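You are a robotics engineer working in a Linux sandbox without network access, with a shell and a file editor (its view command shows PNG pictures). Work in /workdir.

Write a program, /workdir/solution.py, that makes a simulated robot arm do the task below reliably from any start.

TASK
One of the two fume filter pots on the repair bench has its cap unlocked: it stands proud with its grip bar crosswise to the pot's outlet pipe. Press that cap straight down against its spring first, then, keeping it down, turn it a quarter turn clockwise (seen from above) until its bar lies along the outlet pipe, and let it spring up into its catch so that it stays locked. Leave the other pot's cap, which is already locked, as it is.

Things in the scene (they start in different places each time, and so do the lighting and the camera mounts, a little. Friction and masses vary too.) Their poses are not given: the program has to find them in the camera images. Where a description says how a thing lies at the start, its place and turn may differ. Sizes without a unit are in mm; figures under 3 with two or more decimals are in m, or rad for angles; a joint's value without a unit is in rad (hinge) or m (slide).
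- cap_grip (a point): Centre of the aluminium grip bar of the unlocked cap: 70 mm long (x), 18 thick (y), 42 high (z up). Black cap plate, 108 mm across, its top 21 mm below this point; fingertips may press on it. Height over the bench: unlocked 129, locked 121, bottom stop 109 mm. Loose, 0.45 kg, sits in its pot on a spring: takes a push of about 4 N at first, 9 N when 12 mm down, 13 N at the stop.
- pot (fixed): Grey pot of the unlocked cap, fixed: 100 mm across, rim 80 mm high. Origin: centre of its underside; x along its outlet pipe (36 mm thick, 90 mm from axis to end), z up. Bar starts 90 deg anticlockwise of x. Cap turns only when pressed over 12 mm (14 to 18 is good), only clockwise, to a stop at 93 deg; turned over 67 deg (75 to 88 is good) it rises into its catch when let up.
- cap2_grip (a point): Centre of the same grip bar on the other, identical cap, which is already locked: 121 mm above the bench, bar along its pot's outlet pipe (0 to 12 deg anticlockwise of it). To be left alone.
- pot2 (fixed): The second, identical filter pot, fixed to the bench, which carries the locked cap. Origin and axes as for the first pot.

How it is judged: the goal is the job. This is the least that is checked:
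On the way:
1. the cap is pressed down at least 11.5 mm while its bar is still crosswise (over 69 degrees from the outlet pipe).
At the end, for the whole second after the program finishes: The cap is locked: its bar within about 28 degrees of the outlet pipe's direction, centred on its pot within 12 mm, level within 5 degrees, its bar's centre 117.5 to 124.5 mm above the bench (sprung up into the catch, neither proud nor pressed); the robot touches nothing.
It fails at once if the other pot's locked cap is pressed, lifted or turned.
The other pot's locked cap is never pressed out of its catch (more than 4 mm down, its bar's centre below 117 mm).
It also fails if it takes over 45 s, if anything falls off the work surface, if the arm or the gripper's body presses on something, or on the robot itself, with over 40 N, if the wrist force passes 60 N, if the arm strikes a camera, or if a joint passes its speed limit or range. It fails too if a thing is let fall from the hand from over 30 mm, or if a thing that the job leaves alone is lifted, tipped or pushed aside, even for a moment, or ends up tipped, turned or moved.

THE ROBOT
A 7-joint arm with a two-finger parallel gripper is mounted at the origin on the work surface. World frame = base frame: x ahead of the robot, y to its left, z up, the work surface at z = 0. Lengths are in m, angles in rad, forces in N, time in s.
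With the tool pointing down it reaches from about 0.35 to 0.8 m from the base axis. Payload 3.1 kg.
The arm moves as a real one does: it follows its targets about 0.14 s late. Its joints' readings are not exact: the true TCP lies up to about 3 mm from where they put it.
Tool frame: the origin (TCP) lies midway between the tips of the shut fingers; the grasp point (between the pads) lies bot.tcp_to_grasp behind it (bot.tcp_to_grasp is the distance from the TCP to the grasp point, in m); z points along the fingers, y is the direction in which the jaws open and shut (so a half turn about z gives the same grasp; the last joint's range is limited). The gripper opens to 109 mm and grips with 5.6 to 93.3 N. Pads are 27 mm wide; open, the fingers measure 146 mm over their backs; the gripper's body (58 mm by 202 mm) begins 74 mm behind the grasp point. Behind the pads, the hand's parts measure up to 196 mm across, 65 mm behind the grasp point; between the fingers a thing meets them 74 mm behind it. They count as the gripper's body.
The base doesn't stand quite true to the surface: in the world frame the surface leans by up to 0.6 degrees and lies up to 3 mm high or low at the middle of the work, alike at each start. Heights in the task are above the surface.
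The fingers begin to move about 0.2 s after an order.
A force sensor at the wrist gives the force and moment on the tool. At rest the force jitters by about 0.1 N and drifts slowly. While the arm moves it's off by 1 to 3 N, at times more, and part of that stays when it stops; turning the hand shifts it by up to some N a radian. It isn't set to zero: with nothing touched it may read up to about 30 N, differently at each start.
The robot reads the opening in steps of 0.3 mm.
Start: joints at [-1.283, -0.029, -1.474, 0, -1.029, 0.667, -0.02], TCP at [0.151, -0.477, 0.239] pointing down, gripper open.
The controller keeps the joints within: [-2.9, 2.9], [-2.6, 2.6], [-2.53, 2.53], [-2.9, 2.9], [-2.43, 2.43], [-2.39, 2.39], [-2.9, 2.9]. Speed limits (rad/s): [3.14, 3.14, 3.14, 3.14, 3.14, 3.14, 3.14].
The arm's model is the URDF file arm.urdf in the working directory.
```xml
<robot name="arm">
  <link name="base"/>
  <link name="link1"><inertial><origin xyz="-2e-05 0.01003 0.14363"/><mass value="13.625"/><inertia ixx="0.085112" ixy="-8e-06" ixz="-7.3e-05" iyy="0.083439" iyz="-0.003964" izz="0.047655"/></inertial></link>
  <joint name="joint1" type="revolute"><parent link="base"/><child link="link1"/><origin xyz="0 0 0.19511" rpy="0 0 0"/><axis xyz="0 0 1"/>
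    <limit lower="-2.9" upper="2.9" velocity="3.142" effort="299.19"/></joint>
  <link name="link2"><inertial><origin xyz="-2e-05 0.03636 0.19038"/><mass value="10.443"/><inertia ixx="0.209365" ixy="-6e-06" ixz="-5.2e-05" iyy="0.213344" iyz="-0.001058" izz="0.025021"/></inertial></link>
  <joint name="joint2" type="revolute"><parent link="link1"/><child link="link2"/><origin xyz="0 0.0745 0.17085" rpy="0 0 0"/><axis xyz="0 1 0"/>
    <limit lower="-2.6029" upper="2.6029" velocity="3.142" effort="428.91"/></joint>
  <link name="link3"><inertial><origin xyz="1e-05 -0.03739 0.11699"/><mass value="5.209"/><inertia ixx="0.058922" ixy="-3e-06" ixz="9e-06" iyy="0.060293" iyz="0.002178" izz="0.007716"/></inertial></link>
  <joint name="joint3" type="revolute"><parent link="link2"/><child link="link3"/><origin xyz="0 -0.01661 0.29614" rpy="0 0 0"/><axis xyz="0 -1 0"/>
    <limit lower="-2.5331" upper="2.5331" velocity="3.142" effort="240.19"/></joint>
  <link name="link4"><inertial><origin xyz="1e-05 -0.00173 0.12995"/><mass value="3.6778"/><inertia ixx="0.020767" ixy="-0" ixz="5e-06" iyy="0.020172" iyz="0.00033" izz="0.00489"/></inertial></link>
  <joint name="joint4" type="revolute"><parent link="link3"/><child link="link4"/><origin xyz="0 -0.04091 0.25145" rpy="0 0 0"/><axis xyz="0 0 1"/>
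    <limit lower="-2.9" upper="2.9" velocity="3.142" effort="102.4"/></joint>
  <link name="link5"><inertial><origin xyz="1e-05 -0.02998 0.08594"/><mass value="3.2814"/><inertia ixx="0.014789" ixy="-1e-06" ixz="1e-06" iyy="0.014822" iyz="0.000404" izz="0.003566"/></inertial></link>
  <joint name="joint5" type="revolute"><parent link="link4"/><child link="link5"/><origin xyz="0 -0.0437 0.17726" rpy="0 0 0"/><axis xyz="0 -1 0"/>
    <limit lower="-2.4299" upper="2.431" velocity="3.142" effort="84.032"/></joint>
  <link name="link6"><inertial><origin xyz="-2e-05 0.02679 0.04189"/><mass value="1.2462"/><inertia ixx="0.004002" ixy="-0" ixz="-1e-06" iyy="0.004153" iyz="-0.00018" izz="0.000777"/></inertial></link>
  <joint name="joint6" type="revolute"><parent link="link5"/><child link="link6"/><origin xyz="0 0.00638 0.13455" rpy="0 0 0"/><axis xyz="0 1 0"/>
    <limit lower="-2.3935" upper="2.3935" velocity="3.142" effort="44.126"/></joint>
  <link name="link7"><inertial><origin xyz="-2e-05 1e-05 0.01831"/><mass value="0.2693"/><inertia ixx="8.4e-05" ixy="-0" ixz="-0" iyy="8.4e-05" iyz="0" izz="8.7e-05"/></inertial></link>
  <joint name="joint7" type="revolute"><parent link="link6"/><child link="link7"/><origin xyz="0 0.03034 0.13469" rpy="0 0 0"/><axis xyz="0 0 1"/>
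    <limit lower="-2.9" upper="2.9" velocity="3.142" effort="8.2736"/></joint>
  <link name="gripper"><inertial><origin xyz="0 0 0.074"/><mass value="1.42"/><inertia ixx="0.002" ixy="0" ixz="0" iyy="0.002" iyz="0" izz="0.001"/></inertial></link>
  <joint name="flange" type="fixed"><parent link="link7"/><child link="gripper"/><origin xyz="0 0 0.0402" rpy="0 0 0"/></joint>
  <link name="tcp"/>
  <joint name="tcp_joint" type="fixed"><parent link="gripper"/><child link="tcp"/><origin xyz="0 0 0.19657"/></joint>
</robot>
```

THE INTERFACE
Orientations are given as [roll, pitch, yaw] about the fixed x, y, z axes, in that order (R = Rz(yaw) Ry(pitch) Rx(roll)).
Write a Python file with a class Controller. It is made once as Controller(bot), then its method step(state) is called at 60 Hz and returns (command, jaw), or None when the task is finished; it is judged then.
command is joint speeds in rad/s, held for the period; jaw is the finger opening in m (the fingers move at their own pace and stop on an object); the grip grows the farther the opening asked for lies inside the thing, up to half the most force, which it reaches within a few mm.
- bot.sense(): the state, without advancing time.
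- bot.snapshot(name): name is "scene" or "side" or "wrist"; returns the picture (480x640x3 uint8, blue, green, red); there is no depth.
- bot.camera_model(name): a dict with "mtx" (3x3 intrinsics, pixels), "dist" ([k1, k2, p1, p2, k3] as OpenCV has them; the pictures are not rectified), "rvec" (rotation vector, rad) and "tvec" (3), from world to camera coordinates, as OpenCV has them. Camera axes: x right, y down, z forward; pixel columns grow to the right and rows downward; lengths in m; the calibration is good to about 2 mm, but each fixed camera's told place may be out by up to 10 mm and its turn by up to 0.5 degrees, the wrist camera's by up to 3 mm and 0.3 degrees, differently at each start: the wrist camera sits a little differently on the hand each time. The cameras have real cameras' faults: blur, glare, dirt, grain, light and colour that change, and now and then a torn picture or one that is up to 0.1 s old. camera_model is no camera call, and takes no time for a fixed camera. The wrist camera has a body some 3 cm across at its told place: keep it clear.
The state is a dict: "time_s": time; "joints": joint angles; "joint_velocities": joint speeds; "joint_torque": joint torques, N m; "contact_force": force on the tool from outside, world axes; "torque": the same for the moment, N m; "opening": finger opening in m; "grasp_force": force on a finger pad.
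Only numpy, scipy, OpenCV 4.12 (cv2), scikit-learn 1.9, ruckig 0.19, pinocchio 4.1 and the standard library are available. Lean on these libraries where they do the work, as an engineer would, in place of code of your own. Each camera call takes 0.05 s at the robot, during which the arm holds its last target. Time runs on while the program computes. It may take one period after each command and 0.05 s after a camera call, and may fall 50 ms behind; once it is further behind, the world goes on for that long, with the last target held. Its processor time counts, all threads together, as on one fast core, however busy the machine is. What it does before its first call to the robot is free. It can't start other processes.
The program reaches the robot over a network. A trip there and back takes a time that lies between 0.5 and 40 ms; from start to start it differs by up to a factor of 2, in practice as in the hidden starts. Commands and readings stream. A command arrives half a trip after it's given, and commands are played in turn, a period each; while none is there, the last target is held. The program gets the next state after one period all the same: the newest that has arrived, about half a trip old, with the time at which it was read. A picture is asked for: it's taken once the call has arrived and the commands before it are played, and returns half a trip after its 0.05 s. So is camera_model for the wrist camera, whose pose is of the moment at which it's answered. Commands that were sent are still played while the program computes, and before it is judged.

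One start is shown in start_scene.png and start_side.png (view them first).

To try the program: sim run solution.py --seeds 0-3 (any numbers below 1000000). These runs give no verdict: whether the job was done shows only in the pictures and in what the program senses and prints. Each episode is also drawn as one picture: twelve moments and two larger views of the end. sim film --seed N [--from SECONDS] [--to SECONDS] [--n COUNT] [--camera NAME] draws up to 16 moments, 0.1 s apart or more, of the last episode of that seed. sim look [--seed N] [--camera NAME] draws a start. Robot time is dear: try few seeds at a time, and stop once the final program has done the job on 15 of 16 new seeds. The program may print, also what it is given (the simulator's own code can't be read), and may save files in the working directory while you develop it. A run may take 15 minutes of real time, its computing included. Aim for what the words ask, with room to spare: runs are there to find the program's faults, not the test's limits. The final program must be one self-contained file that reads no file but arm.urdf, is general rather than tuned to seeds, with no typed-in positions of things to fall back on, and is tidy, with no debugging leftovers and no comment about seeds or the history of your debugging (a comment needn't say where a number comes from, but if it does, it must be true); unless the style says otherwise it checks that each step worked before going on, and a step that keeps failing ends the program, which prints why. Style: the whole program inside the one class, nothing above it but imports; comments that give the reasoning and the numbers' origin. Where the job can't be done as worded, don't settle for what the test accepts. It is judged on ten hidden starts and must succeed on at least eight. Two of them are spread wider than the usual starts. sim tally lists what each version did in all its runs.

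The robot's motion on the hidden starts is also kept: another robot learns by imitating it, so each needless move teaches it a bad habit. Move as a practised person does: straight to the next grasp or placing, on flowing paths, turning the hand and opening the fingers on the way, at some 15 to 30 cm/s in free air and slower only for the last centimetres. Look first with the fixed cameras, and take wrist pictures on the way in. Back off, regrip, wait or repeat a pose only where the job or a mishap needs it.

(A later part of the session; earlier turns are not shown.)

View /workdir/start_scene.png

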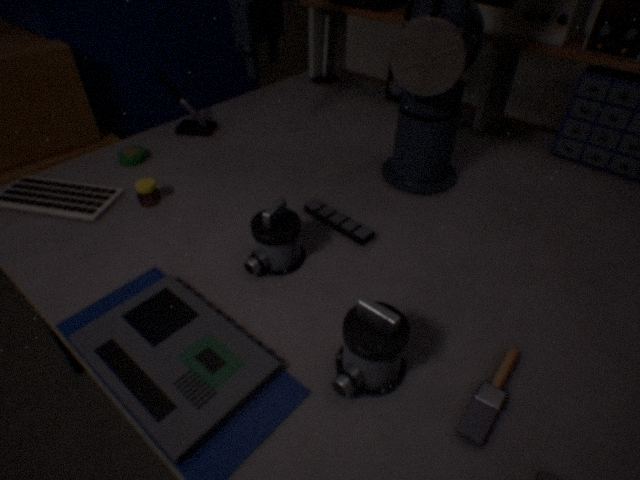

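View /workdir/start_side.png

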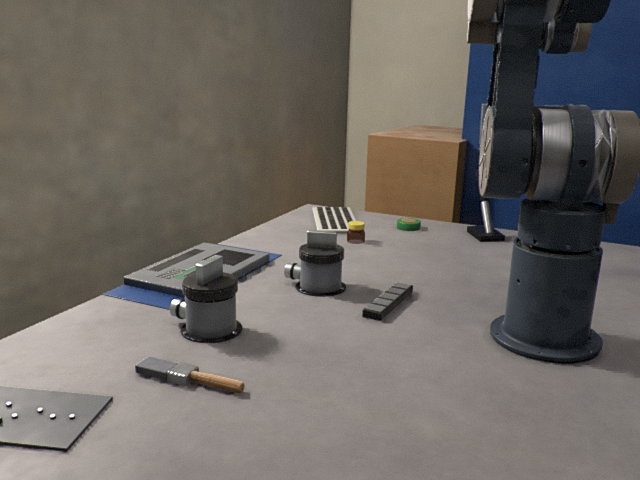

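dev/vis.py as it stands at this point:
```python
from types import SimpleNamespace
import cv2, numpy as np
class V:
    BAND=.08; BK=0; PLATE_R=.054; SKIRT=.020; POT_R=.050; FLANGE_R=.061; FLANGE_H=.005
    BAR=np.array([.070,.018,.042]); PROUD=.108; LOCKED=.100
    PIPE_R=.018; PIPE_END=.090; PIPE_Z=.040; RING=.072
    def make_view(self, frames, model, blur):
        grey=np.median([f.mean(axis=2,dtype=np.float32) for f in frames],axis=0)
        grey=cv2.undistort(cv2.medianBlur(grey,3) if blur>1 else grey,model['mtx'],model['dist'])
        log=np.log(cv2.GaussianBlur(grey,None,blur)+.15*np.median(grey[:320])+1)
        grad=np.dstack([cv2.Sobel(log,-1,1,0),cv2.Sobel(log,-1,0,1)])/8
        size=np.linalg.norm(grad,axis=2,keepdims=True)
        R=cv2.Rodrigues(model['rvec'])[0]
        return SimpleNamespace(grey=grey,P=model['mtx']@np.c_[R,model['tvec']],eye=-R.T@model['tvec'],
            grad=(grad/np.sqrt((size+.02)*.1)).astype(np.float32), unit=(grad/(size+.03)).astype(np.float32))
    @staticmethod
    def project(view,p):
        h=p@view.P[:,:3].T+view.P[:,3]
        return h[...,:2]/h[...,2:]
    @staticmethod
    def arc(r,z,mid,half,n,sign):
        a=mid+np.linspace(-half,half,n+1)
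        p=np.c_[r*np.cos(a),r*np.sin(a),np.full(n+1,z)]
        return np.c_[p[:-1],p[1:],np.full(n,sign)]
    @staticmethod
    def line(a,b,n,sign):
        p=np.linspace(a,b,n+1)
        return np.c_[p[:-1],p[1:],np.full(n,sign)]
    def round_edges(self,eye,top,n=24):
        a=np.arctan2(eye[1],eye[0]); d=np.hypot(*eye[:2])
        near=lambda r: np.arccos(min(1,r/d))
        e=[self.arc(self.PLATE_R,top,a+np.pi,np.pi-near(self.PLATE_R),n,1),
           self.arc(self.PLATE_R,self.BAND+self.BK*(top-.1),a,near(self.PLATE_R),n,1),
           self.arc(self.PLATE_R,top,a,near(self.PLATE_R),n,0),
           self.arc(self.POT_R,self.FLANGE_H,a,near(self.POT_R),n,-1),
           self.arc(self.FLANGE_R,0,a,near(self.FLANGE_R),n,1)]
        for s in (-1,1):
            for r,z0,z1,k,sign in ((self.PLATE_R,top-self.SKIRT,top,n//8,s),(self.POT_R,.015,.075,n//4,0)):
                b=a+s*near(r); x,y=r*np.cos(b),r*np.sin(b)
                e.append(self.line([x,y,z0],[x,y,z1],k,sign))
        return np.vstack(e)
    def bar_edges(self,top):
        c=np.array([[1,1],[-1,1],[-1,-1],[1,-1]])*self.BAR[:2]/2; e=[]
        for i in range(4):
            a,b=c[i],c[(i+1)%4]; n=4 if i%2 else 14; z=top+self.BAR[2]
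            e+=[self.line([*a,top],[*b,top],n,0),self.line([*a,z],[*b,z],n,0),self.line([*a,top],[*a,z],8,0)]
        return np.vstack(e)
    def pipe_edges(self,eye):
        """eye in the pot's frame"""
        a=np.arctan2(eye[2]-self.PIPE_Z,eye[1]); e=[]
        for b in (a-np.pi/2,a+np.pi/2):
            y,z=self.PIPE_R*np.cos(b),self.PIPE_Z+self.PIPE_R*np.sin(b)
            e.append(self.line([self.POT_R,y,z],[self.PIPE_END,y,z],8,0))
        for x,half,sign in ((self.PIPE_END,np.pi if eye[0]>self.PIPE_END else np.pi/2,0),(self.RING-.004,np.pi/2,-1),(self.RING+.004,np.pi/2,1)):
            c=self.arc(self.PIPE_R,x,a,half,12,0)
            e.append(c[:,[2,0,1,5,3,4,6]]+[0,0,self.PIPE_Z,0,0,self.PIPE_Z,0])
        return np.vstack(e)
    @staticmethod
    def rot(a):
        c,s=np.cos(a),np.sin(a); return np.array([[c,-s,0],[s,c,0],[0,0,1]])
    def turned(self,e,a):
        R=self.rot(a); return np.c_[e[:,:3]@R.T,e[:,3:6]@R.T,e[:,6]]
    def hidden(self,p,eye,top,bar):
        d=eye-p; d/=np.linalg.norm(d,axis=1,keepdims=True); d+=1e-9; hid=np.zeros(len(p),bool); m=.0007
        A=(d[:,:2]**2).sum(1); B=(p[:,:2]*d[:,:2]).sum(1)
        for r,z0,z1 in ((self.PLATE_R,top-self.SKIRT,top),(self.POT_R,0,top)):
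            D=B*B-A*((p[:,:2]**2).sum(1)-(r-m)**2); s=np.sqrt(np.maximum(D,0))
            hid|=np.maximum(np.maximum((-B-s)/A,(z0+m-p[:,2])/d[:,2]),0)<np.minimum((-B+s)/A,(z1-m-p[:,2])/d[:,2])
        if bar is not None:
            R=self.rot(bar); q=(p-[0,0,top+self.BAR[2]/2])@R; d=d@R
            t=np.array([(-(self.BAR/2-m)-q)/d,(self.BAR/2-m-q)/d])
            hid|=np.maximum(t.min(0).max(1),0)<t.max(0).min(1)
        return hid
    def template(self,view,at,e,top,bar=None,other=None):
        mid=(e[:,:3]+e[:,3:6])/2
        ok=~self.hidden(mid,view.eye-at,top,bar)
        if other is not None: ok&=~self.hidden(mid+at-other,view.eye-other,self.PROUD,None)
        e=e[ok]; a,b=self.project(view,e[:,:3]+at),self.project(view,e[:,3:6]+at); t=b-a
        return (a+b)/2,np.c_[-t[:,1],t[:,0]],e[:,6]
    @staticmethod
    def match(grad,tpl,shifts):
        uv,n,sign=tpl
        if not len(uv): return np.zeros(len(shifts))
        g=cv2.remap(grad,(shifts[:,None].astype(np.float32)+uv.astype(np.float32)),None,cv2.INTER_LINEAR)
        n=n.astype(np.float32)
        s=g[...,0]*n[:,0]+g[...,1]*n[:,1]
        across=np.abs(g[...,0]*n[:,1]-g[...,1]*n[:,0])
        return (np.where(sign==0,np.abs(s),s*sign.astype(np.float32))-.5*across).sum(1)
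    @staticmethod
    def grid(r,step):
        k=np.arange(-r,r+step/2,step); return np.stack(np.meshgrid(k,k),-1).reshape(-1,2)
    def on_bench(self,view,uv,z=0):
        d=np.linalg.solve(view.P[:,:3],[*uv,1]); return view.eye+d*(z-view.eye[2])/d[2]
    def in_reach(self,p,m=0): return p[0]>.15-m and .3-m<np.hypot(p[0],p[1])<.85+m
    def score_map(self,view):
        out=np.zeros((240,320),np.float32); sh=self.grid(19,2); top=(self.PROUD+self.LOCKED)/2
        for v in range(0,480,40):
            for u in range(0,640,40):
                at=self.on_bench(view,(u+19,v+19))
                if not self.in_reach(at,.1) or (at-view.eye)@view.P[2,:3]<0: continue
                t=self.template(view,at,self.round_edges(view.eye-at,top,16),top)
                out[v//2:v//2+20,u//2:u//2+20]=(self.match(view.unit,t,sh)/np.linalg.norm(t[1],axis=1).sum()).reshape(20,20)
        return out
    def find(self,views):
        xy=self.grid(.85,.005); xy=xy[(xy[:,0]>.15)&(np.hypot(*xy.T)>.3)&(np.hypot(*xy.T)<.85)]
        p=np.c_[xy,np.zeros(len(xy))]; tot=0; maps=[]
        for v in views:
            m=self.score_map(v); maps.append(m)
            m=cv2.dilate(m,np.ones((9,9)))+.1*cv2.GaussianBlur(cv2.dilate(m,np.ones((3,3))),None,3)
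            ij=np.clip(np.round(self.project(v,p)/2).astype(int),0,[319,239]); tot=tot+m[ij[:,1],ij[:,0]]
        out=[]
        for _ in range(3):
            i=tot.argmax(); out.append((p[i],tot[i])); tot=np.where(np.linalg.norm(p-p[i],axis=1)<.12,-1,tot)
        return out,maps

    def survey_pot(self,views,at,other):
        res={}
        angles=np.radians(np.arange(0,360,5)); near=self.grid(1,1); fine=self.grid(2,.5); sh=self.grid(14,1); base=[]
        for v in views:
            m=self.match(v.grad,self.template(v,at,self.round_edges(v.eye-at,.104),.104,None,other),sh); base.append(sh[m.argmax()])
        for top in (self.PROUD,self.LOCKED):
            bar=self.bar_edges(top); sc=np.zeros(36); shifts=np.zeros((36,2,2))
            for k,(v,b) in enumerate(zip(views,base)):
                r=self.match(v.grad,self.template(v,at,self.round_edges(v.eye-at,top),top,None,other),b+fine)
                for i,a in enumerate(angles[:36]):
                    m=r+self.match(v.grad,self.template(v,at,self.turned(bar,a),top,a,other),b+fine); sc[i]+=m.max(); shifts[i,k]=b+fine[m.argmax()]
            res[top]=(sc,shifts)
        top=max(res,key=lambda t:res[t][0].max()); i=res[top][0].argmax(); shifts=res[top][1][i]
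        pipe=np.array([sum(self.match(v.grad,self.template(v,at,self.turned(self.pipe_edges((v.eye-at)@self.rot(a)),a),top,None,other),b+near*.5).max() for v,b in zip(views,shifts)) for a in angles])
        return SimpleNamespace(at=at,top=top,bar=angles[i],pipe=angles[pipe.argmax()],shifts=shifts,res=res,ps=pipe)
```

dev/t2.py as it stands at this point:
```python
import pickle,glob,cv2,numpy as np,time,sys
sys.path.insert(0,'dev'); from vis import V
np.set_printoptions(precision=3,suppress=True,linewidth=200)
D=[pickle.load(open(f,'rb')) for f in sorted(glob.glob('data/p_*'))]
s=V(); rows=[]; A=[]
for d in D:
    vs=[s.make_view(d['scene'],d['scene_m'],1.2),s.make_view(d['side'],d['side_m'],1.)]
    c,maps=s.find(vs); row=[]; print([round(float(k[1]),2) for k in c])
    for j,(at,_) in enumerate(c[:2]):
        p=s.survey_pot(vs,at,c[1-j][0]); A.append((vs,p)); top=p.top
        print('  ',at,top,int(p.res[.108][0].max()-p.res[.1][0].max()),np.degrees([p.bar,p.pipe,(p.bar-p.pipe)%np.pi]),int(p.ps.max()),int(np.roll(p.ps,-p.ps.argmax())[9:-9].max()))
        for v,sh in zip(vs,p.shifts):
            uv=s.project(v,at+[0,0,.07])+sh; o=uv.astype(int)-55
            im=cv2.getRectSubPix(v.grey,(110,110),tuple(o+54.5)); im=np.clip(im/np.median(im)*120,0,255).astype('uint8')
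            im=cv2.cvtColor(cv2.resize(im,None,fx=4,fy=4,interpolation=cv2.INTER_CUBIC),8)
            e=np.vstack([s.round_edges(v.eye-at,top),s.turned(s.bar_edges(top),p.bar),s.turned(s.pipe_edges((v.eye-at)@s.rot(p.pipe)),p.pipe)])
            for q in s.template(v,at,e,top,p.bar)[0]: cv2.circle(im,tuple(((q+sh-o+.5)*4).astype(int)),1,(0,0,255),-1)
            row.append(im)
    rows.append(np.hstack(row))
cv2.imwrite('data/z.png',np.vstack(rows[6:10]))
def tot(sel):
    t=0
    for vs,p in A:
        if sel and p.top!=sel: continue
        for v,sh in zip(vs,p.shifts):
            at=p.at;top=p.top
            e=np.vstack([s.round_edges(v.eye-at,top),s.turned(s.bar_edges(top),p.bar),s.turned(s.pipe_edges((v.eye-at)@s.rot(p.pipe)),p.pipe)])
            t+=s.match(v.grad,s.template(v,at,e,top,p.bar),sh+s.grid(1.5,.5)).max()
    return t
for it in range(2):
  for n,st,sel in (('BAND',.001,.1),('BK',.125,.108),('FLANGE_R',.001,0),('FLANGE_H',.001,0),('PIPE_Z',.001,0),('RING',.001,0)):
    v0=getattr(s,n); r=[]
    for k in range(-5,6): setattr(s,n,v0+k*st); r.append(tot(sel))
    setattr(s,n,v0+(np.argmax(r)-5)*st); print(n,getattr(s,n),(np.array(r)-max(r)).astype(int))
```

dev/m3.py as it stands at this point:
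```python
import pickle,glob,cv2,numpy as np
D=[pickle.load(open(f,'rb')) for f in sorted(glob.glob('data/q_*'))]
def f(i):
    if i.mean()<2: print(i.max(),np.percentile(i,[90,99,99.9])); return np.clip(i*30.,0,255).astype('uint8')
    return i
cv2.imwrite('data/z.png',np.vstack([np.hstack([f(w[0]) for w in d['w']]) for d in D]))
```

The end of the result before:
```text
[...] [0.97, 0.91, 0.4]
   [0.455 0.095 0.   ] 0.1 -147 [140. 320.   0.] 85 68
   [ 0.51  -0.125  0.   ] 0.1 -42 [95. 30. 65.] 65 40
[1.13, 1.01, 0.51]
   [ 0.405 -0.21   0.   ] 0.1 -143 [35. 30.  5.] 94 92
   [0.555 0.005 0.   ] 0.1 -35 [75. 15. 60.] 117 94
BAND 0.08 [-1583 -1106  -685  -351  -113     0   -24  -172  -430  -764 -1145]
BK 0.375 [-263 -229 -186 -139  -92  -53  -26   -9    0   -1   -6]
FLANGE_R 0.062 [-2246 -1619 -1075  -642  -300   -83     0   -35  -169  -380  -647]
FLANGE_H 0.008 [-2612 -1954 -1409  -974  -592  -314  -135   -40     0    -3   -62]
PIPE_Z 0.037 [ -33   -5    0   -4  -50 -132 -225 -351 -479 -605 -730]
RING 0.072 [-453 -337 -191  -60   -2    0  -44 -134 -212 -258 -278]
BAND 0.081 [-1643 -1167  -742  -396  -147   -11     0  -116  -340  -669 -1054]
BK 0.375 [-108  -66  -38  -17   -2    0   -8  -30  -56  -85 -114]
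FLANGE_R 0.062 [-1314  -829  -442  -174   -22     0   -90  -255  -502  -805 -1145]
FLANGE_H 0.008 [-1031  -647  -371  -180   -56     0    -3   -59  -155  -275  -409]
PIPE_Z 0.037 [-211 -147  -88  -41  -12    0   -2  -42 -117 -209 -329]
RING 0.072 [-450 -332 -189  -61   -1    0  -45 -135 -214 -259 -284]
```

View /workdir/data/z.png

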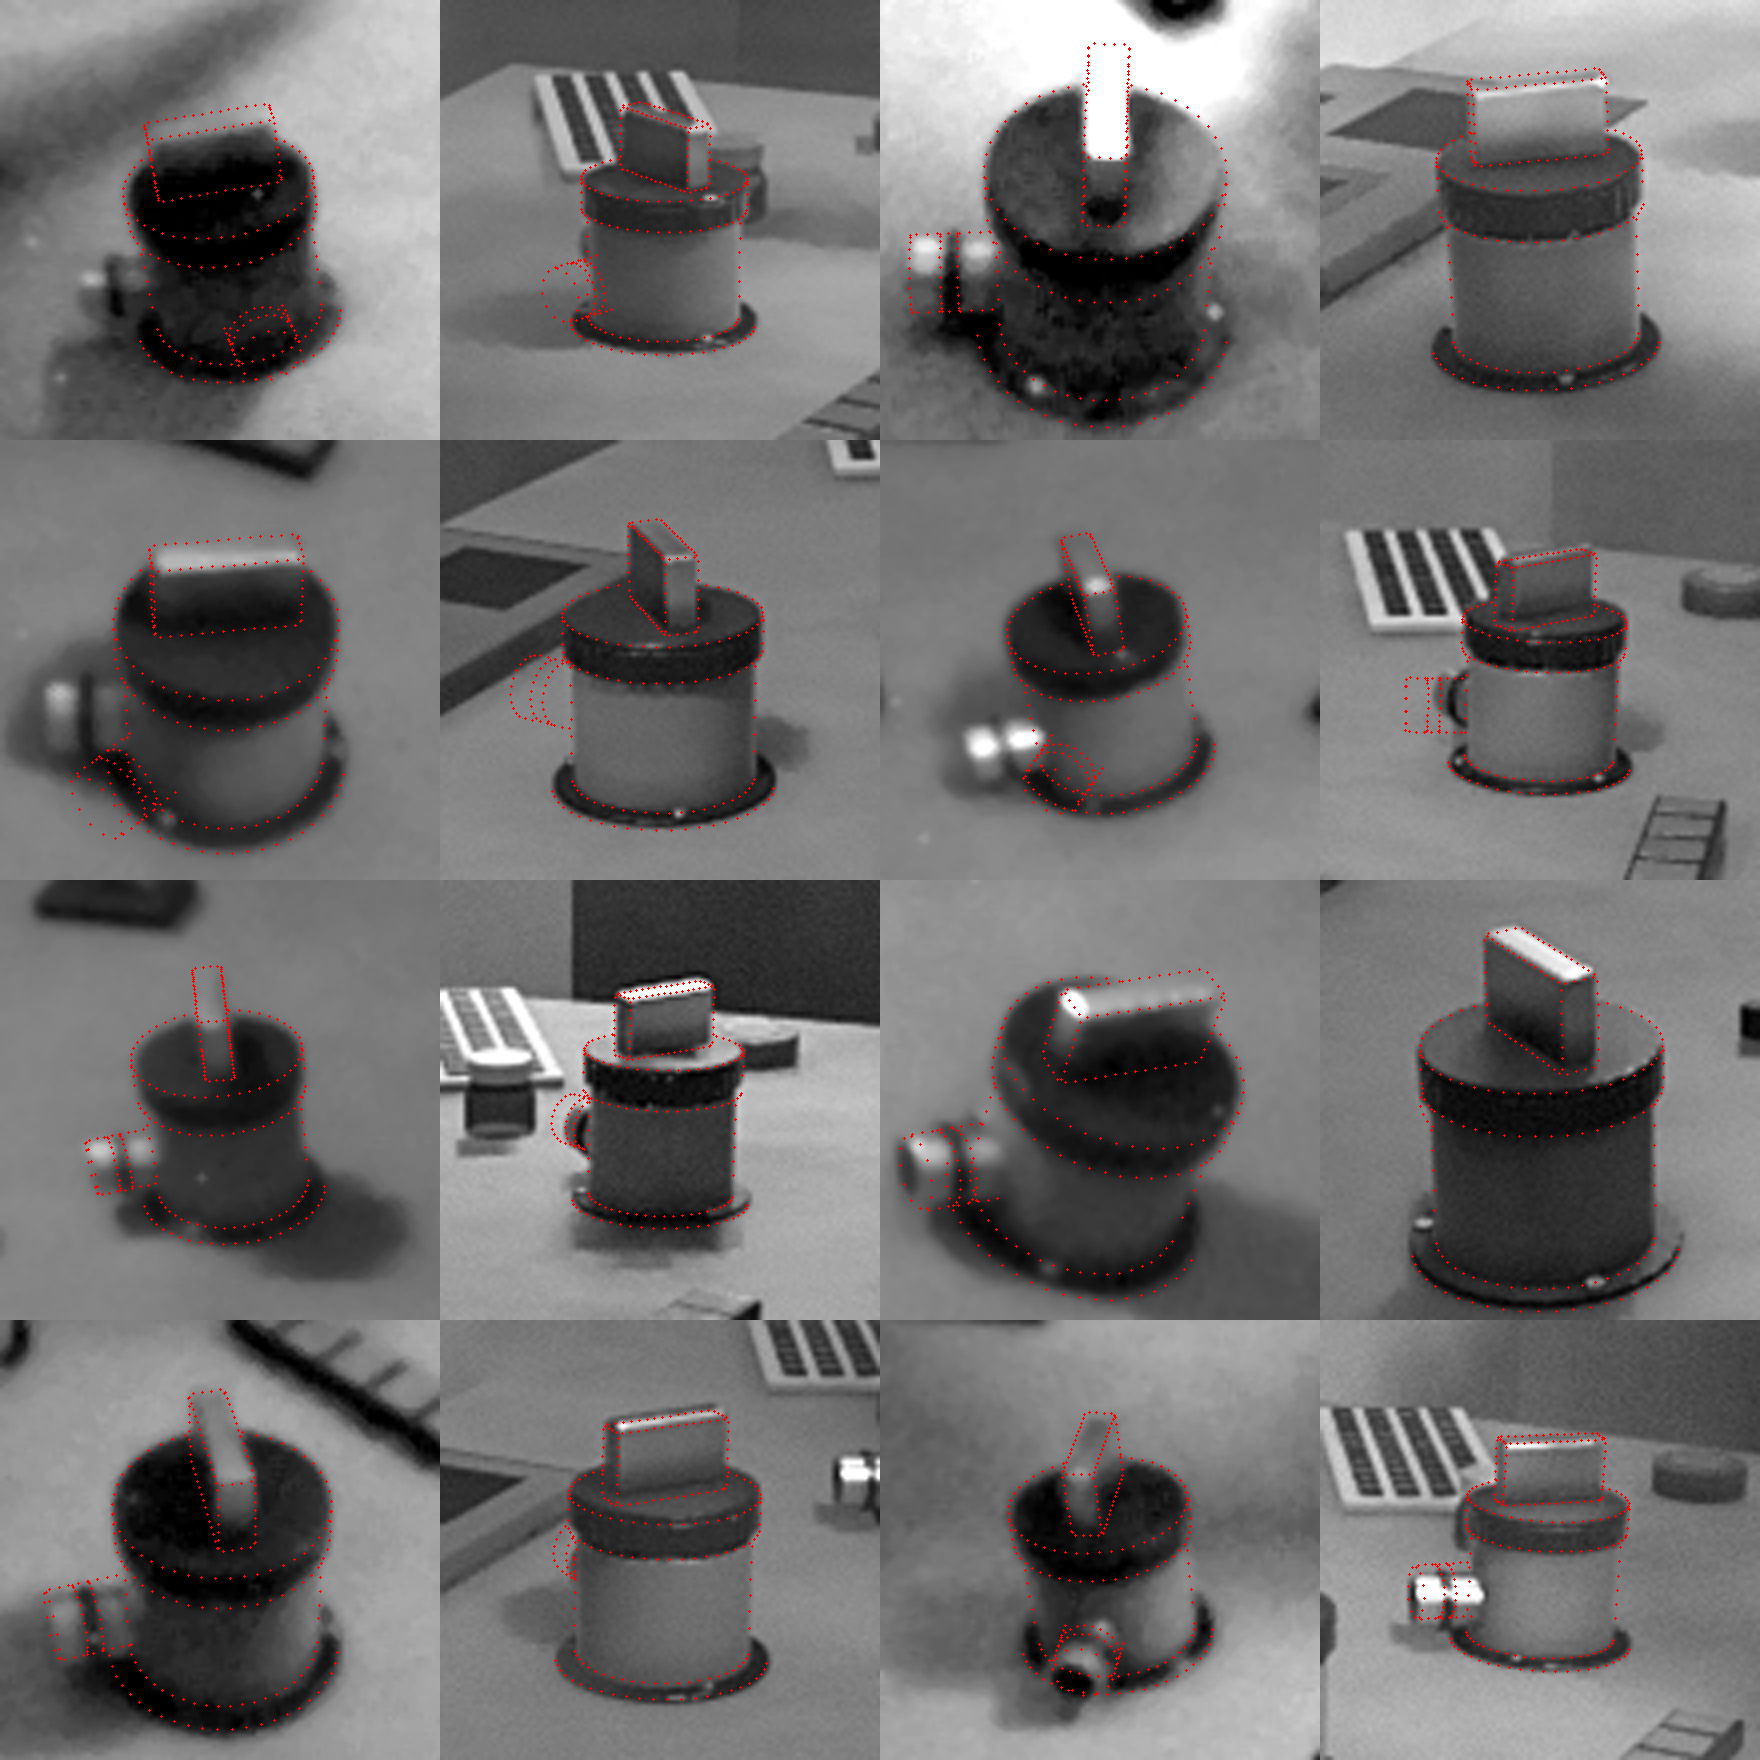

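```bash
cd /workdir; python - <<'E'
s=open('dev/vis.py').read()
s=s.replace("BAND=.08; BK=0;","BAND=.081; BK=.375; BORE=.013; RW=.003; BEV=.001; BEVB=.001;").replace("FLANGE_R=.061; FLANGE_H=.005","FLANGE_R=.062; FLANGE_H=.008").replace("PIPE_Z=.040","PIPE_Z=.037")
a=s.index("        for x,half,sign in ((self.PIPE_END"); b=s.index("            e.append(c[:,[2,0,1")
s=s[:a]+'''        rings=[(self.PIPE_R,self.RING-self.RW,np.pi/2,1),(self.PIPE_R,self.RING+self.RW,np.pi/2,-1),(self.PIPE_R,self.PIPE_END,np.pi/2,0)]
        if eye[0]>.3*np.linalg.norm(eye): rings.append((self.BORE,self.PIPE_END,np.pi,1))
        for r,x,half,sign in rings:
            c=self.arc(r,x,a,half,12,sign)
'''+s[b:]
s=s.replace("e=[self.arc(self.PLATE_R,top,a+np.pi","e=[self.arc(self.PLATE_R,top-self.BEV,a+np.pi").replace("self.arc(self.PLATE_R,top,a,near","self.arc(self.PLATE_R,top-self.BEV,a,near").replace("z=top+self.BAR[2]\n","z=top+self.BAR[2]-self.BEVB\n")
s=s.replace("def hidden(self,p,eye,top,bar):","def hidden(self,p,eye,top,bar,pipe=None):").replace("m=.0007","m=.0025")
s=s.replace("        if bar is not None:\n","""        if pipe is not None:
            R=self.rot(pipe); q=(p-[0,0,self.PIPE_Z])@R; k=d@R
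            A=(k[:,1:]**2).sum(1); B=(q[:,1:]*k[:,1:]).sum(1); s=np.sqrt(np.maximum(B*B-A*((q[:,1:]**2).sum(1)-(self.PIPE_R-m)**2),0))
            t=np.array([-q[:,0],self.PIPE_END-m-q[:,0]])/k[:,0]
            hid|=np.maximum(np.maximum((-B-s)/A,t.min(0)),0)<np.minimum((-B+s)/A,t.max(0))
        if bar is not None:
""")
s=s.replace("top,bar=None,other=None):","top,bar=None,other=None,pipe=None):").replace("view.eye-at,top,bar)","view.eye-at,top,bar,pipe)")
s=s.replace("self.turned(self.pipe_edges((v.eye-at)@self.rot(a)),a),top,None,other)","np.vstack([self.round_edges(v.eye-at,top),self.turned(self.pipe_edges((v.eye-at)@self.rot(a)),a)]),top,None,other,a)")
s=s.replace("ps=pipe)","ps=pipe-np.median(pipe))")
open('dev/vis.py','w').write(s)
s=open('dev/t2.py').read()
s=s.replace("p.bar)[0]","p.bar,None,p.pipe)[0]").replace("e,top,p.bar),sh","e,top,p.bar,None,p.pipe),sh")
s=s.replace("def tot(","""for i in range(0,len(A),2):
    a,b=A[i][1],A[i+1][1]; df=lambda p:p.res[.108][0].max()-p.res[.1][0].max()
    a.top,b.top=(.108,.1) if df(a)>df(b) else (.1,.108)
def tot(""").replace("('RING',.001,0)","('RING',.001,0),('RW',.0005,0),('BORE',.001,0),('BEV',.0004,0),('BEVB',.0004,0)")
open('dev/t2.py','w').write(s)
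E
python dev/t2.py
```

```text
[1.23, 1.08, 0.6]
   [ 0.575 -0.11   0.   ] 0.1 -213 [145. 320.   5.] 28 25
   [0.6   0.205 0.   ] 0.108 13 [ 45. 325.  80.] 78 38
[1.05, 0.99, 0.37]
   [ 0.59  -0.165  0.   ] 0.1 -16 [135.  45.  90.] 61 23
   [0.445 0.255 0.   ] 0.1 -221 [175. 350.   5.] 150 23
[1.37, 1.15, 0.54]
   [0.565 0.11  0.   ] 0.108 36 [ 40. 315.  85.] 72 38
   [ 0.605 -0.165  0.   ] 0.1 -124 [30. 25.  5.] 100 23
[1.18, 1.17, 0.54]
   [ 0.59 -0.27  0.  ] 0.108 23 [95. 10. 85.] 83 34
   [0.44  0.205 0.   ] 0.1 -167 [150. 325.   5.] 73 43
[1.25, 0.93, 0.46]
   [ 0.49 -0.15  0.  ] 0.1 -171 [155. 330.   5.] 49 22
   [0.605 0.23  0.   ] 0.108 79 [ 45. 320.  85.] 84 26
[1.06, 0.91, 0.4]
   [ 0.41 -0.25  0.  ] 0.108 13 [ 70. 340.  90.] 52 38
   [0.55 0.14 0.  ] 0.1 -168 [135. 320. 175.] 93 35
[1.07, 1.06, 0.44]
   [ 0.54  -0.195  0.   ] 0.1 -135 [150. 205. 125.] 31 27
   [0.59 0.16 0.  ] 0.108 65 [ 40. 315.  85.] 68 22
[1.3, 1.23, 0.43]
   [0.555 0.135 0.   ] 0.1 -180 [135. 315.   0.] 64 32
   [ 0.495 -0.225  0.   ] 0.1 -6 [ 55. 330.  85.] 36 32
[1.12, 1.04, 0.45]
   [ 0.46 -0.3   0.  ] 0.108 26 [ 55. 330.  85.] 33 26
   [0.4  0.35 0.  ] 0.1 -167 [145. 325.   0.] 81 35
[1.32, 1.17, 0.44]
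   [0.555 0.07  0.   ] 0.108 15 [ 55. 325.  90.] 74 24
   [ 0.49  -0.245  0.   ] 0.1 -105 [40. 35.  5.] 74 20
[1.06, 1.05, 0.47]
   [0.525 0.1   0.   ] 0.1 -174 [30. 25.  5.] 149 26
   [ 0.49  -0.095  0.   ] 0.1 0 [125.  40.  85.] 46 26
[1.17, 0.96, 0.45]
   [ 0.495 -0.285  0.   ] 0.1 -160 [175. 350.   5.] 58 29
   [0.515 0.195 0.   ] 0.1 -17 [ 35. 320.  75.] 79 37
[1.31, 0.99, 0.42]
   [ 0.515 -0.255  0.   ] 0.1 -132 [15. 10.  5.] 97 24
   [0.54 0.18 0.  ] 0.108 43 [ 75. 345.  90.] 81 30
[0.9, 0.9, 0.48]
   [0.66  0.295 0.   ] 0.1 -173 [40. 35.  5.] 192 21
   [ 0.485 -0.125  0.   ] 0.108 19 [ 70. 345.  85.] 52 21
[1.22, 0.95, 0.49]
   [ 0.54  -0.195  0.   ] 0.1 -4 [ 55. 330.  85.] 31 23
   [0.585 0.155 0.   ] 0.1 -200 [15. 10.  5.] 198 25
[0.99, 0.85, 0.5]
   [ 0.57  -0.195  0.   ] 0.1 -10 [90.  5. 85.] 83 29
   [0.585 0.105 0.   ] 0.1 -32 [60. 50. 10.] 199 13
[1.19, 1.03, 0.5]
   [0.525 0.33  0.   ] 0.1 -216 [15.  5. 10.] 206 32
   [ 0.595 -0.145  0.   ] 0.108 14 [ 50. 320.  90.] 45 26
[1.27, 1.04, 0.38]
   [ 0.495 -0.2    0.   ] 0.1 -201 [145. 265.  60.] 40 38
   [0.58  0.205 0.   ] 0.108 36 [ 50. 320.  90.] 55 31
[0.95, 0.91, 0.4]
   [ 0.58  -0.025  0.   ] 0.1 -44 [105.  15.  90.] 74 24
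   [0.535 0.19  0.   ] 0.1 -154 [35. 35.  0.] 144 45
[1.23, 1.13, 0.48]
   [ 0.555 -0.085  0.   ] 0.1 -228 [155. 335. 180.] 37 35
   [0.49  0.205 0.   ] 0.108 4 [ 45. 325.  80.] 89 35
[0.97, 0.92, 0.45]
   [0.455 0.095 0.   ] 0.1 -211 [135. 320. 175.] 63 24
   [ 0.52 -0.12  0.  ] 0.1 -30 [95.  0. 95.] 43 25
[1.14, 1.06, 0.53]
   [ 0.405 -0.21   0.   ] 0.1 -165 [35. 30.  5.] 61 31
   [0.555 0.005 0.   ] 0.108 1 [ 75. 350.  85.] 90 22
BAND 0.08 [ -472  -282  -128   -31     0   -32  -132  -298  -510  -747 -1001]
BK 0.5 [-1255  -939  -657  -409  -197   -56     0   -14  -100  -266  -466]
FLANGE_R 0.06 [ -668  -324   -92     0   -36  -207  -483  -843 -1287 -1766 -2266]
FLANGE_H 0.01 [-2013 -1406  -917  -540  -288  -116   -18     0   -46  -143  -270]
PIPE_Z 0.033999999999999996 [ -114   -20     0   -62  -151  -290  -452  -658  -869 -1094 -1331]
RING 0.06999999999999999 [ -575  -225   -34     0  -150  -456  -871 -1365 -1848 -2255 -2535]
RW 0.0045000000000000005 [-1877 -1459 -1068  -727  -459  -250  -110   -28     0   -10   -54]
BORE 0.013999999999999999 [-378 -280 -191 -113  -52  -14    0   -9  -44 -103 -182]
BEV 0.0014 [-493 -333 -197  -97  -31    0    0  -16  -66 -140 -230]
BEVB 0.003 [-925 -794 -656 -511 -367 -248 -156  -85  -40   -6    0]
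BAND 0.08 [-662 -446 -258 -105  -19    0  -47 -166 -349 -580 -831]
BK 0.5 [-980 -671 -408 -199  -57    0  -31 -146 -309 -511 -709]
FLANGE_R 0.061 [-1976 -1424  -930  -496  -191   -31     0  -106  -351  -703 -1122]
FLANGE_H 0.009000000000000001 [-617 -329 -130  -22    0  -38 -127 -246 -376 -497 -609]
PIPE_Z 0.032999999999999995 [ -494  -303  -162   -38     0   -53  -185  -365  -583  -829 -1106]
RING 0.06999999999999999 [-1408  -861  -441  -164   -13     0  -112  -356  -721 -1185 -1738]
RW 0.0045000000000000005 [-727 -457 -248 -112  -27    0   -9  -51 -123 -223 -342]
BORE 0.013999999999999999 [-288 -197 -118  -56  -17    0   -9  -43 -100 -177 -265]
BEV 0.0018 [-704 -508 -344 -216 -109  -37    0   -8  -44 -101 -326]
BEVB 0.003 [ -388  -260  -153   -73   -16     0  -448  -597  -747  -926 -1103]
```

```bash
cd /workdir; cat > dev/plot.py <<'E'
import cv2,numpy as np
def panel(t,Y,name,w=900,h=220):
    Y=np.array(Y,float).reshape(len(t),-1); im=np.full((h,w,3),255,'uint8'); lo,hi=Y.min(),Y.max()+1e-9
    X=lambda t_:(50+(t_-t[0])/(t[-1]-t[0])*(w-60)); F=lambda y:(h-15-(y-lo)/(hi-lo)*(h-30))
    for k in np.arange(np.ceil(t[0]),t[-1]): cv2.line(im,(int(X(k)),0),(int(X(k)),h),(225,)*3); cv2.putText(im,str(int(k)),(int(X(k)),h-2),0,.35,(0,0,0))
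    for y in np.linspace(lo,hi,5): cv2.line(im,(50,int(F(y))),(w,int(F(y))),(225,)*3); cv2.putText(im,'%.2f'%y,(0,int(F(y))),0,.38,(0,0,0))
    for y,c in zip(Y.T,[(0,0,255),(0,160,0),(255,0,0),(0,0,0),(0,180,180)]): cv2.polylines(im,[np.c_[X(t),F(y)].astype('int32')],False,c,1,cv2.LINE_AA)
    cv2.putText(im,name,(60,12),0,.45,(0,0,0)); return im
E
cat > dev/t3.py <<'E'
import pickle,glob,sys; sys.path.insert(0,'dev')
from plot import *
cols=[]
for f in sorted(glob.glob('data/q_*')):
    L=pickle.load(open(f,'rb'))['log']; t=np.array([l[0]['time_s'] for l in L]); g=lambda k:np.array([l[0][k] for l in L])
    F=g('contact_force');T=g('torque');print(F[0],T[0])
    cols.append(np.vstack([panel(t,F-F[0],'F'),panel(t,T-T[0],'T'),panel(t,np.c_[g('joints')[:,[0,6]],g('opening')*30],'q')]))
cv2.imwrite('data/z.png',np.vstack([np.hstack(cols[:2]),np.hstack(cols[2:])]))
print(np.c_[t,g('opening')][125:170:2])
E
python dev/t3.py
```

View /workdir/data/z.png

```text
[ -0.53860835  -5.22966663 -20.3309434 ] [-0.01960677  0.30392165 -0.07840218]
[  2.18245051 -13.32009202  -6.11895183] [-0.16569355 -0.01721952 -0.03096995]
[-7.50433357 18.77143671  2.1113049 ] [0.53674089 0.15454068 0.53409741]
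[  3.92866161 -13.19907657   1.49277688] [-0.29290299 -0.07057882  0.12770743]
[[2.4417   0.108885]
 [2.475    0.108885]
 [2.5083   0.108885]
 [2.5417   0.108885]
 [2.7667   0.108885]
 [2.8      0.108885]
 [2.8333   0.108885]
 [2.8667   0.108885]
 [2.9      0.108885]
 [2.9333   0.108885]
 [2.9667   0.10858 ]
 [3.       0.105835]
 [3.0333   0.100955]
 [3.0667   0.094855]
 [3.1      0.088755]
 [3.1333   0.08235 ]
 [3.1667   0.07564 ]
 [3.2      0.06893 ]
 [3.2333   0.064355]
 [3.2667   0.06222 ]
 [3.3      0.061   ]
 [3.3333   0.06039 ]
 [3.3667   0.06039 ]]
```

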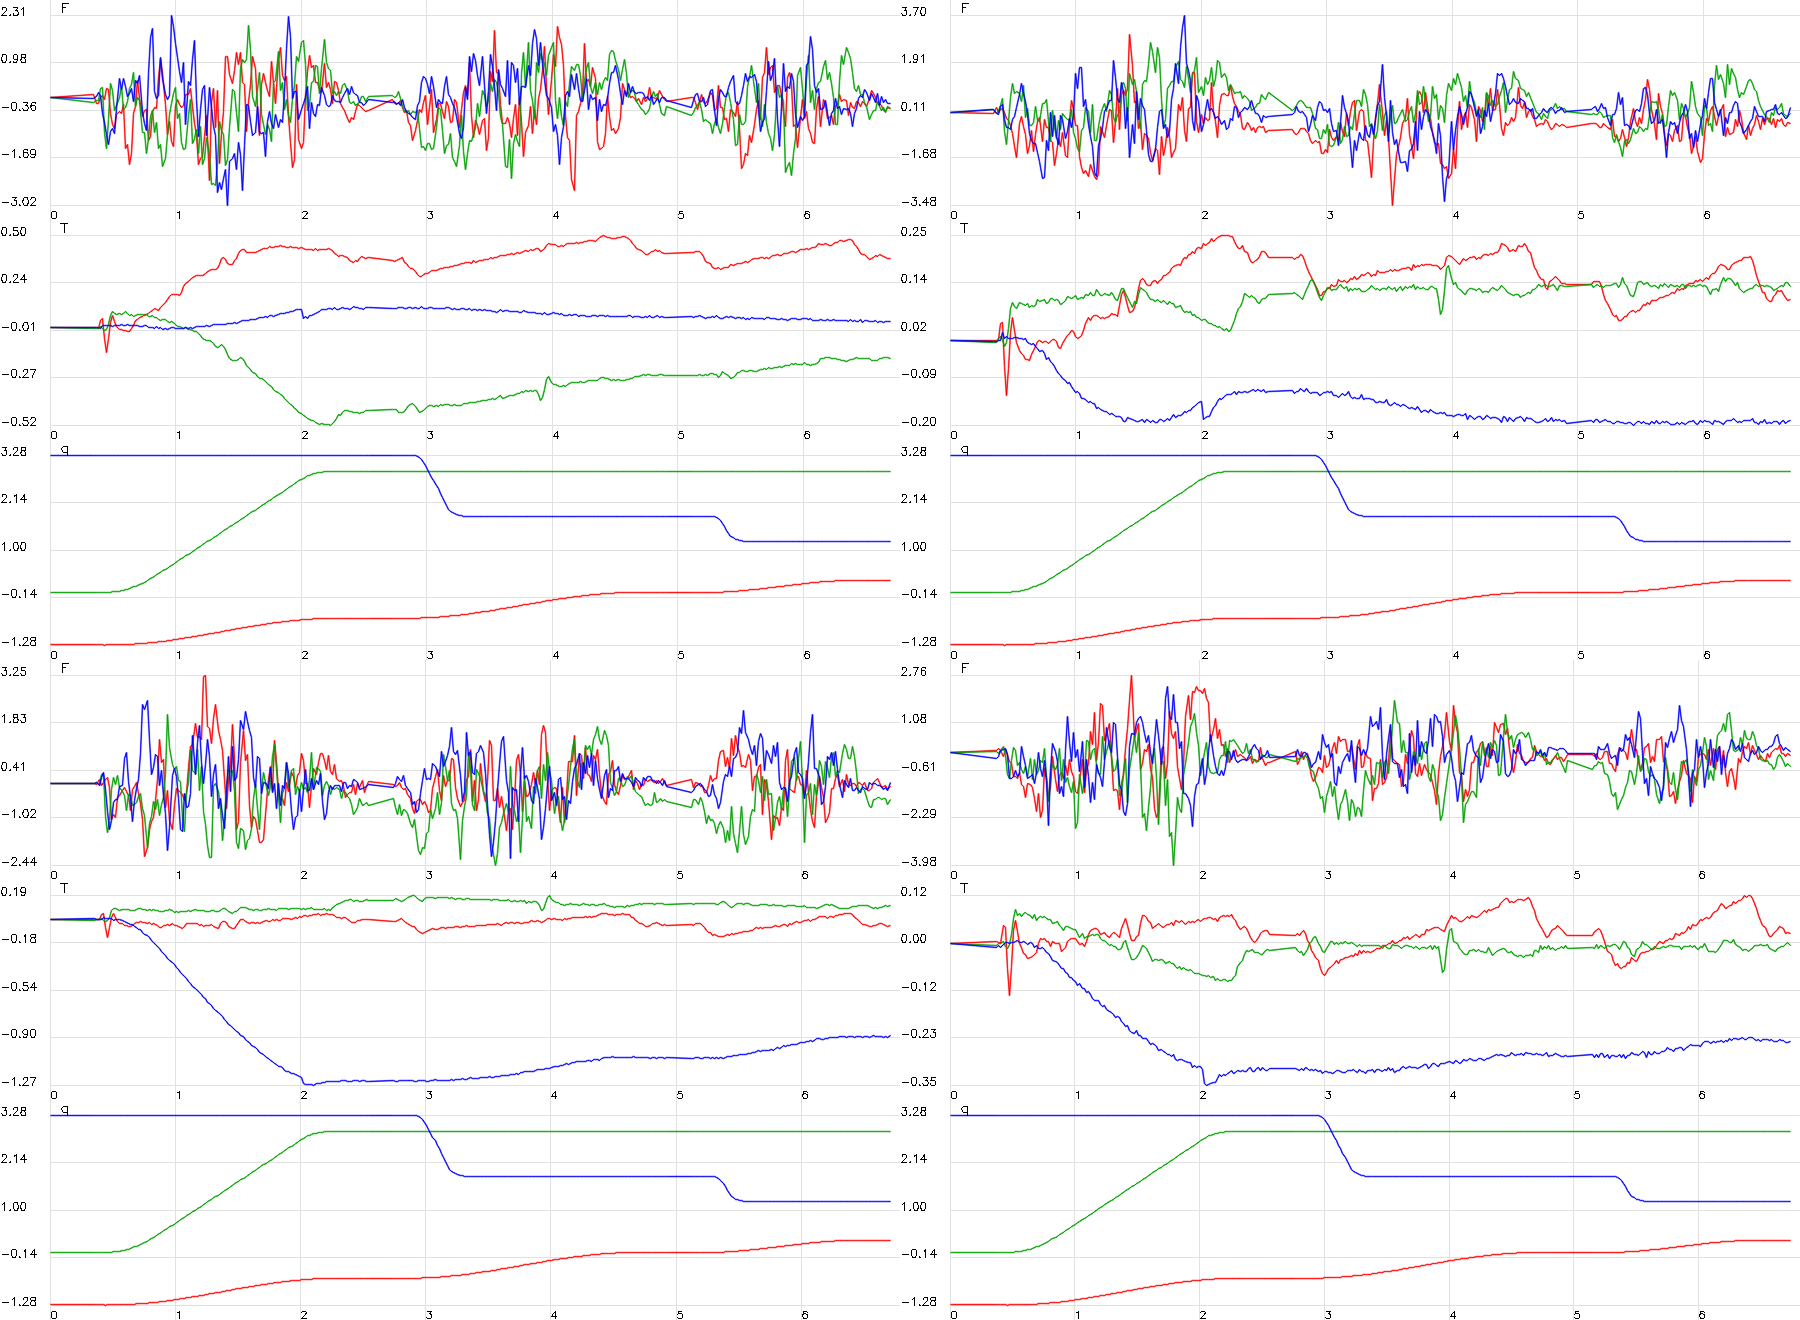

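```bash
cd /workdir; python - <<'E'
import pickle,glob,numpy as np
np.set_printoptions(precision=4,suppress=True,linewidth=200)
L=pickle.load(open(sorted(glob.glob('data/q_*'))[0],'rb'))['log']
for s,q in L[:22]+L[118:133:2]: print(round(s['time_s'],3),s['joints'],(s['joints']-q)[:6])
E
```

```text
0.0 [-1.283  -0.0218 -1.4746  0.0014 -1.0318  0.6673 -0.02  ] [0. 0. 0. 0. 0. 0.]
0.35 [-1.283  -0.0218 -1.4745  0.0014 -1.0318  0.6673 -0.02  ] [-0.0015  0.0126  0.0123  0.0014  0.001   0.0108]
0.367 [-1.283  -0.0218 -1.4745  0.0014 -1.0318  0.6673 -0.02  ] [-0.002   0.0128  0.0123  0.0014  0.0011  0.0108]
0.383 [-1.283  -0.0218 -1.4745  0.0014 -1.0318  0.6673 -0.02  ] [-0.0028  0.0131  0.0125  0.0014  0.0013  0.0108]
0.4 [-1.283  -0.0219 -1.4746  0.0014 -1.0317  0.6672 -0.02  ] [-0.0038  0.0135  0.0126  0.0014  0.0016  0.0107]
0.417 [-1.2831 -0.0223 -1.4751  0.0014 -1.0317  0.6665 -0.0198] [-0.0052  0.0137  0.0123  0.0014  0.002   0.0099]
0.433 [-1.2831 -0.0233 -1.4762  0.0014 -1.0315  0.665  -0.0187] [-0.0069  0.0133  0.0114  0.0014  0.0025  0.0084]
0.45 [-1.2831 -0.0249 -1.4778  0.0013 -1.0315  0.6633 -0.0171] [-0.0088  0.0126  0.0102  0.0013  0.003   0.0066]
0.467 [-1.2828 -0.0267 -1.4793  0.0011 -1.0317  0.662  -0.0145] [-0.0108  0.0117  0.009   0.0011  0.0033  0.0053]
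0.483 [-1.2824 -0.0287 -1.4808  0.0009 -1.032   0.6612 -0.011 ] [-0.0129  0.0107  0.0079  0.0009  0.0036  0.0044]
0.5 [-1.2817 -0.0307 -1.4821  0.0006 -1.0321  0.6605 -0.0064] [-0.015   0.0097  0.0069  0.0006  0.0041  0.0037]
0.517 [-1.2808 -0.0328 -1.4832  0.0003 -1.0321  0.6599 -0.0006] [-0.0171  0.0089  0.0063  0.0003  0.0047  0.003 ]
0.533 [-1.2798 -0.0347 -1.484   0.0001 -1.0322  0.6593  0.0064] [-0.0193  0.0082  0.0059  0.0001  0.0054  0.0023]
0.55 [-1.2784 -0.0365 -1.4847 -0.0001 -1.0323  0.6588  0.0149] [-0.0216  0.0078  0.0057 -0.0001  0.0061  0.0017]
0.567 [-1.2769 -0.0383 -1.4852 -0.0002 -1.0325  0.6585  0.0247] [-0.0239  0.0075  0.0057 -0.0002  0.0067  0.0012]
0.583 [-1.2751 -0.0398 -1.4857 -0.0003 -1.0329  0.6581  0.036 ] [-0.0261  0.0074  0.0057 -0.0003  0.0072  0.0007]
0.6 [-1.2731 -0.0413 -1.4861 -0.0004 -1.0333  0.6579  0.0488] [-0.0284  0.0076  0.0058 -0.0004  0.0077  0.0004]
0.617 [-1.2707 -0.0426 -1.4866 -0.0004 -1.0338  0.6578  0.063 ] [-0.0306  0.0078  0.0058 -0.0004  0.0081  0.    ]
0.633 [-1.2682 -0.0439 -1.4871 -0.0004 -1.0343  0.6577  0.0786] [-0.0327  0.0082  0.0058 -0.0004  0.0085 -0.0003]
0.65 [-1.2653 -0.0451 -1.4876 -0.0004 -1.035   0.6576  0.0958] [-0.0349  0.0087  0.0057 -0.0004  0.0089 -0.0006]
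0.667 [-1.2622 -0.0464 -1.4882 -0.0004 -1.0357  0.6577  0.1144] [-0.037   0.0092  0.0056 -0.0004  0.0092 -0.0008]
0.683 [-1.2589 -0.0476 -1.4888 -0.0004 -1.0365  0.6577  0.1344] [-0.0391  0.0096  0.0054 -0.0004  0.0094 -0.0011]
2.3 [-0.6404  0.0116 -1.3082 -0.0001 -1.0325  0.7829  2.8955] [-0.0008 -0.0059 -0.0014 -0.0001 -0.0001 -0.002 ]
2.333 [-0.6403  0.0115 -1.3079 -0.0003 -1.0322  0.7834  2.8972] [-0.0007 -0.0061 -0.0011 -0.0003  0.0002 -0.0015]
2.367 [-0.6404  0.0114 -1.3075 -0.0006 -1.0318  0.7837  2.8982] [-0.0007 -0.0062 -0.0008 -0.0006  0.0006 -0.0012]
2.4 [-0.6404  0.0114 -1.3073 -0.0009 -1.0314  0.7838  2.8989] [-0.0008 -0.0062 -0.0005 -0.0009  0.001  -0.001 ]
2.433 [-0.6404  0.0114 -1.3072 -0.001  -1.0312  0.7839  2.8993] [-0.0008 -0.0061 -0.0005 -0.001   0.0012 -0.0009]
2.467 [-0.6404  0.0115 -1.3073 -0.001  -1.031   0.784   2.8996] [-0.0007 -0.0061 -0.0005 -0.001   0.0014 -0.0008]
2.5 [-0.6404  0.0115 -1.3073 -0.001  -1.0309  0.7842  2.8997] [-0.0007 -0.006  -0.0005 -0.001   0.0015 -0.0006]
2.533 [-0.6404  0.0115 -1.3073 -0.001  -1.0308  0.7843  2.8998] [-0.0008 -0.0061 -0.0005 -0.001   0.0016 -0.0005]
```

```bash
cd /workdir; python - <<'E'
import pickle,glob,numpy as np,pinocchio as pin,cv2
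np.set_printoptions(precision=4,suppress=True,linewidth=200)
m=pin.buildModelFromUrdf('arm.urdf');d=m.createData();f=m.getFrameId('tcp')
def he(cm,q):
    pin.framesForwardKinematics(m,d,q); H=pin.SE3(cv2.Rodrigues(cm['rvec'])[0],cm['tvec'])*d.oMf[f]; H=H.inverse(); print(H.translation*1000,np.degrees(pin.rpy.matrixToRpy(H.rotation)))
p=pickle.load(open(sorted(glob.glob('data/p_*'))[0],'rb')); he(p['wrist_m'],p['st']['joints'])
for fn in sorted(glob.glob('data/q_*'))[:2]:
    for w in pickle.load(open(fn,'rb'))['w']: he(w[1],w[2]['joints'])
E
```

```text
[ -68.893   -14.8525 -177.09  ] [-13.5123   0.015  -89.9946]
[ -68.8769  -14.8501 -177.025 ] [-13.513    0.0159 -89.9957]
[ -68.8786  -14.8496 -177.0478] [-13.5158   0.0155 -89.9945]
[ -68.8675  -14.8417 -177.052 ] [-13.5185   0.0148 -89.9939]
[ -68.8794  -14.854  -177.0265] [-13.5116   0.0157 -89.9968]
[ -68.8718  -14.8501 -177.0589] [-13.5175   0.0146 -89.9955]
[ -68.8737  -14.8453 -177.0499] [-13.5168   0.0153 -89.9951]
```

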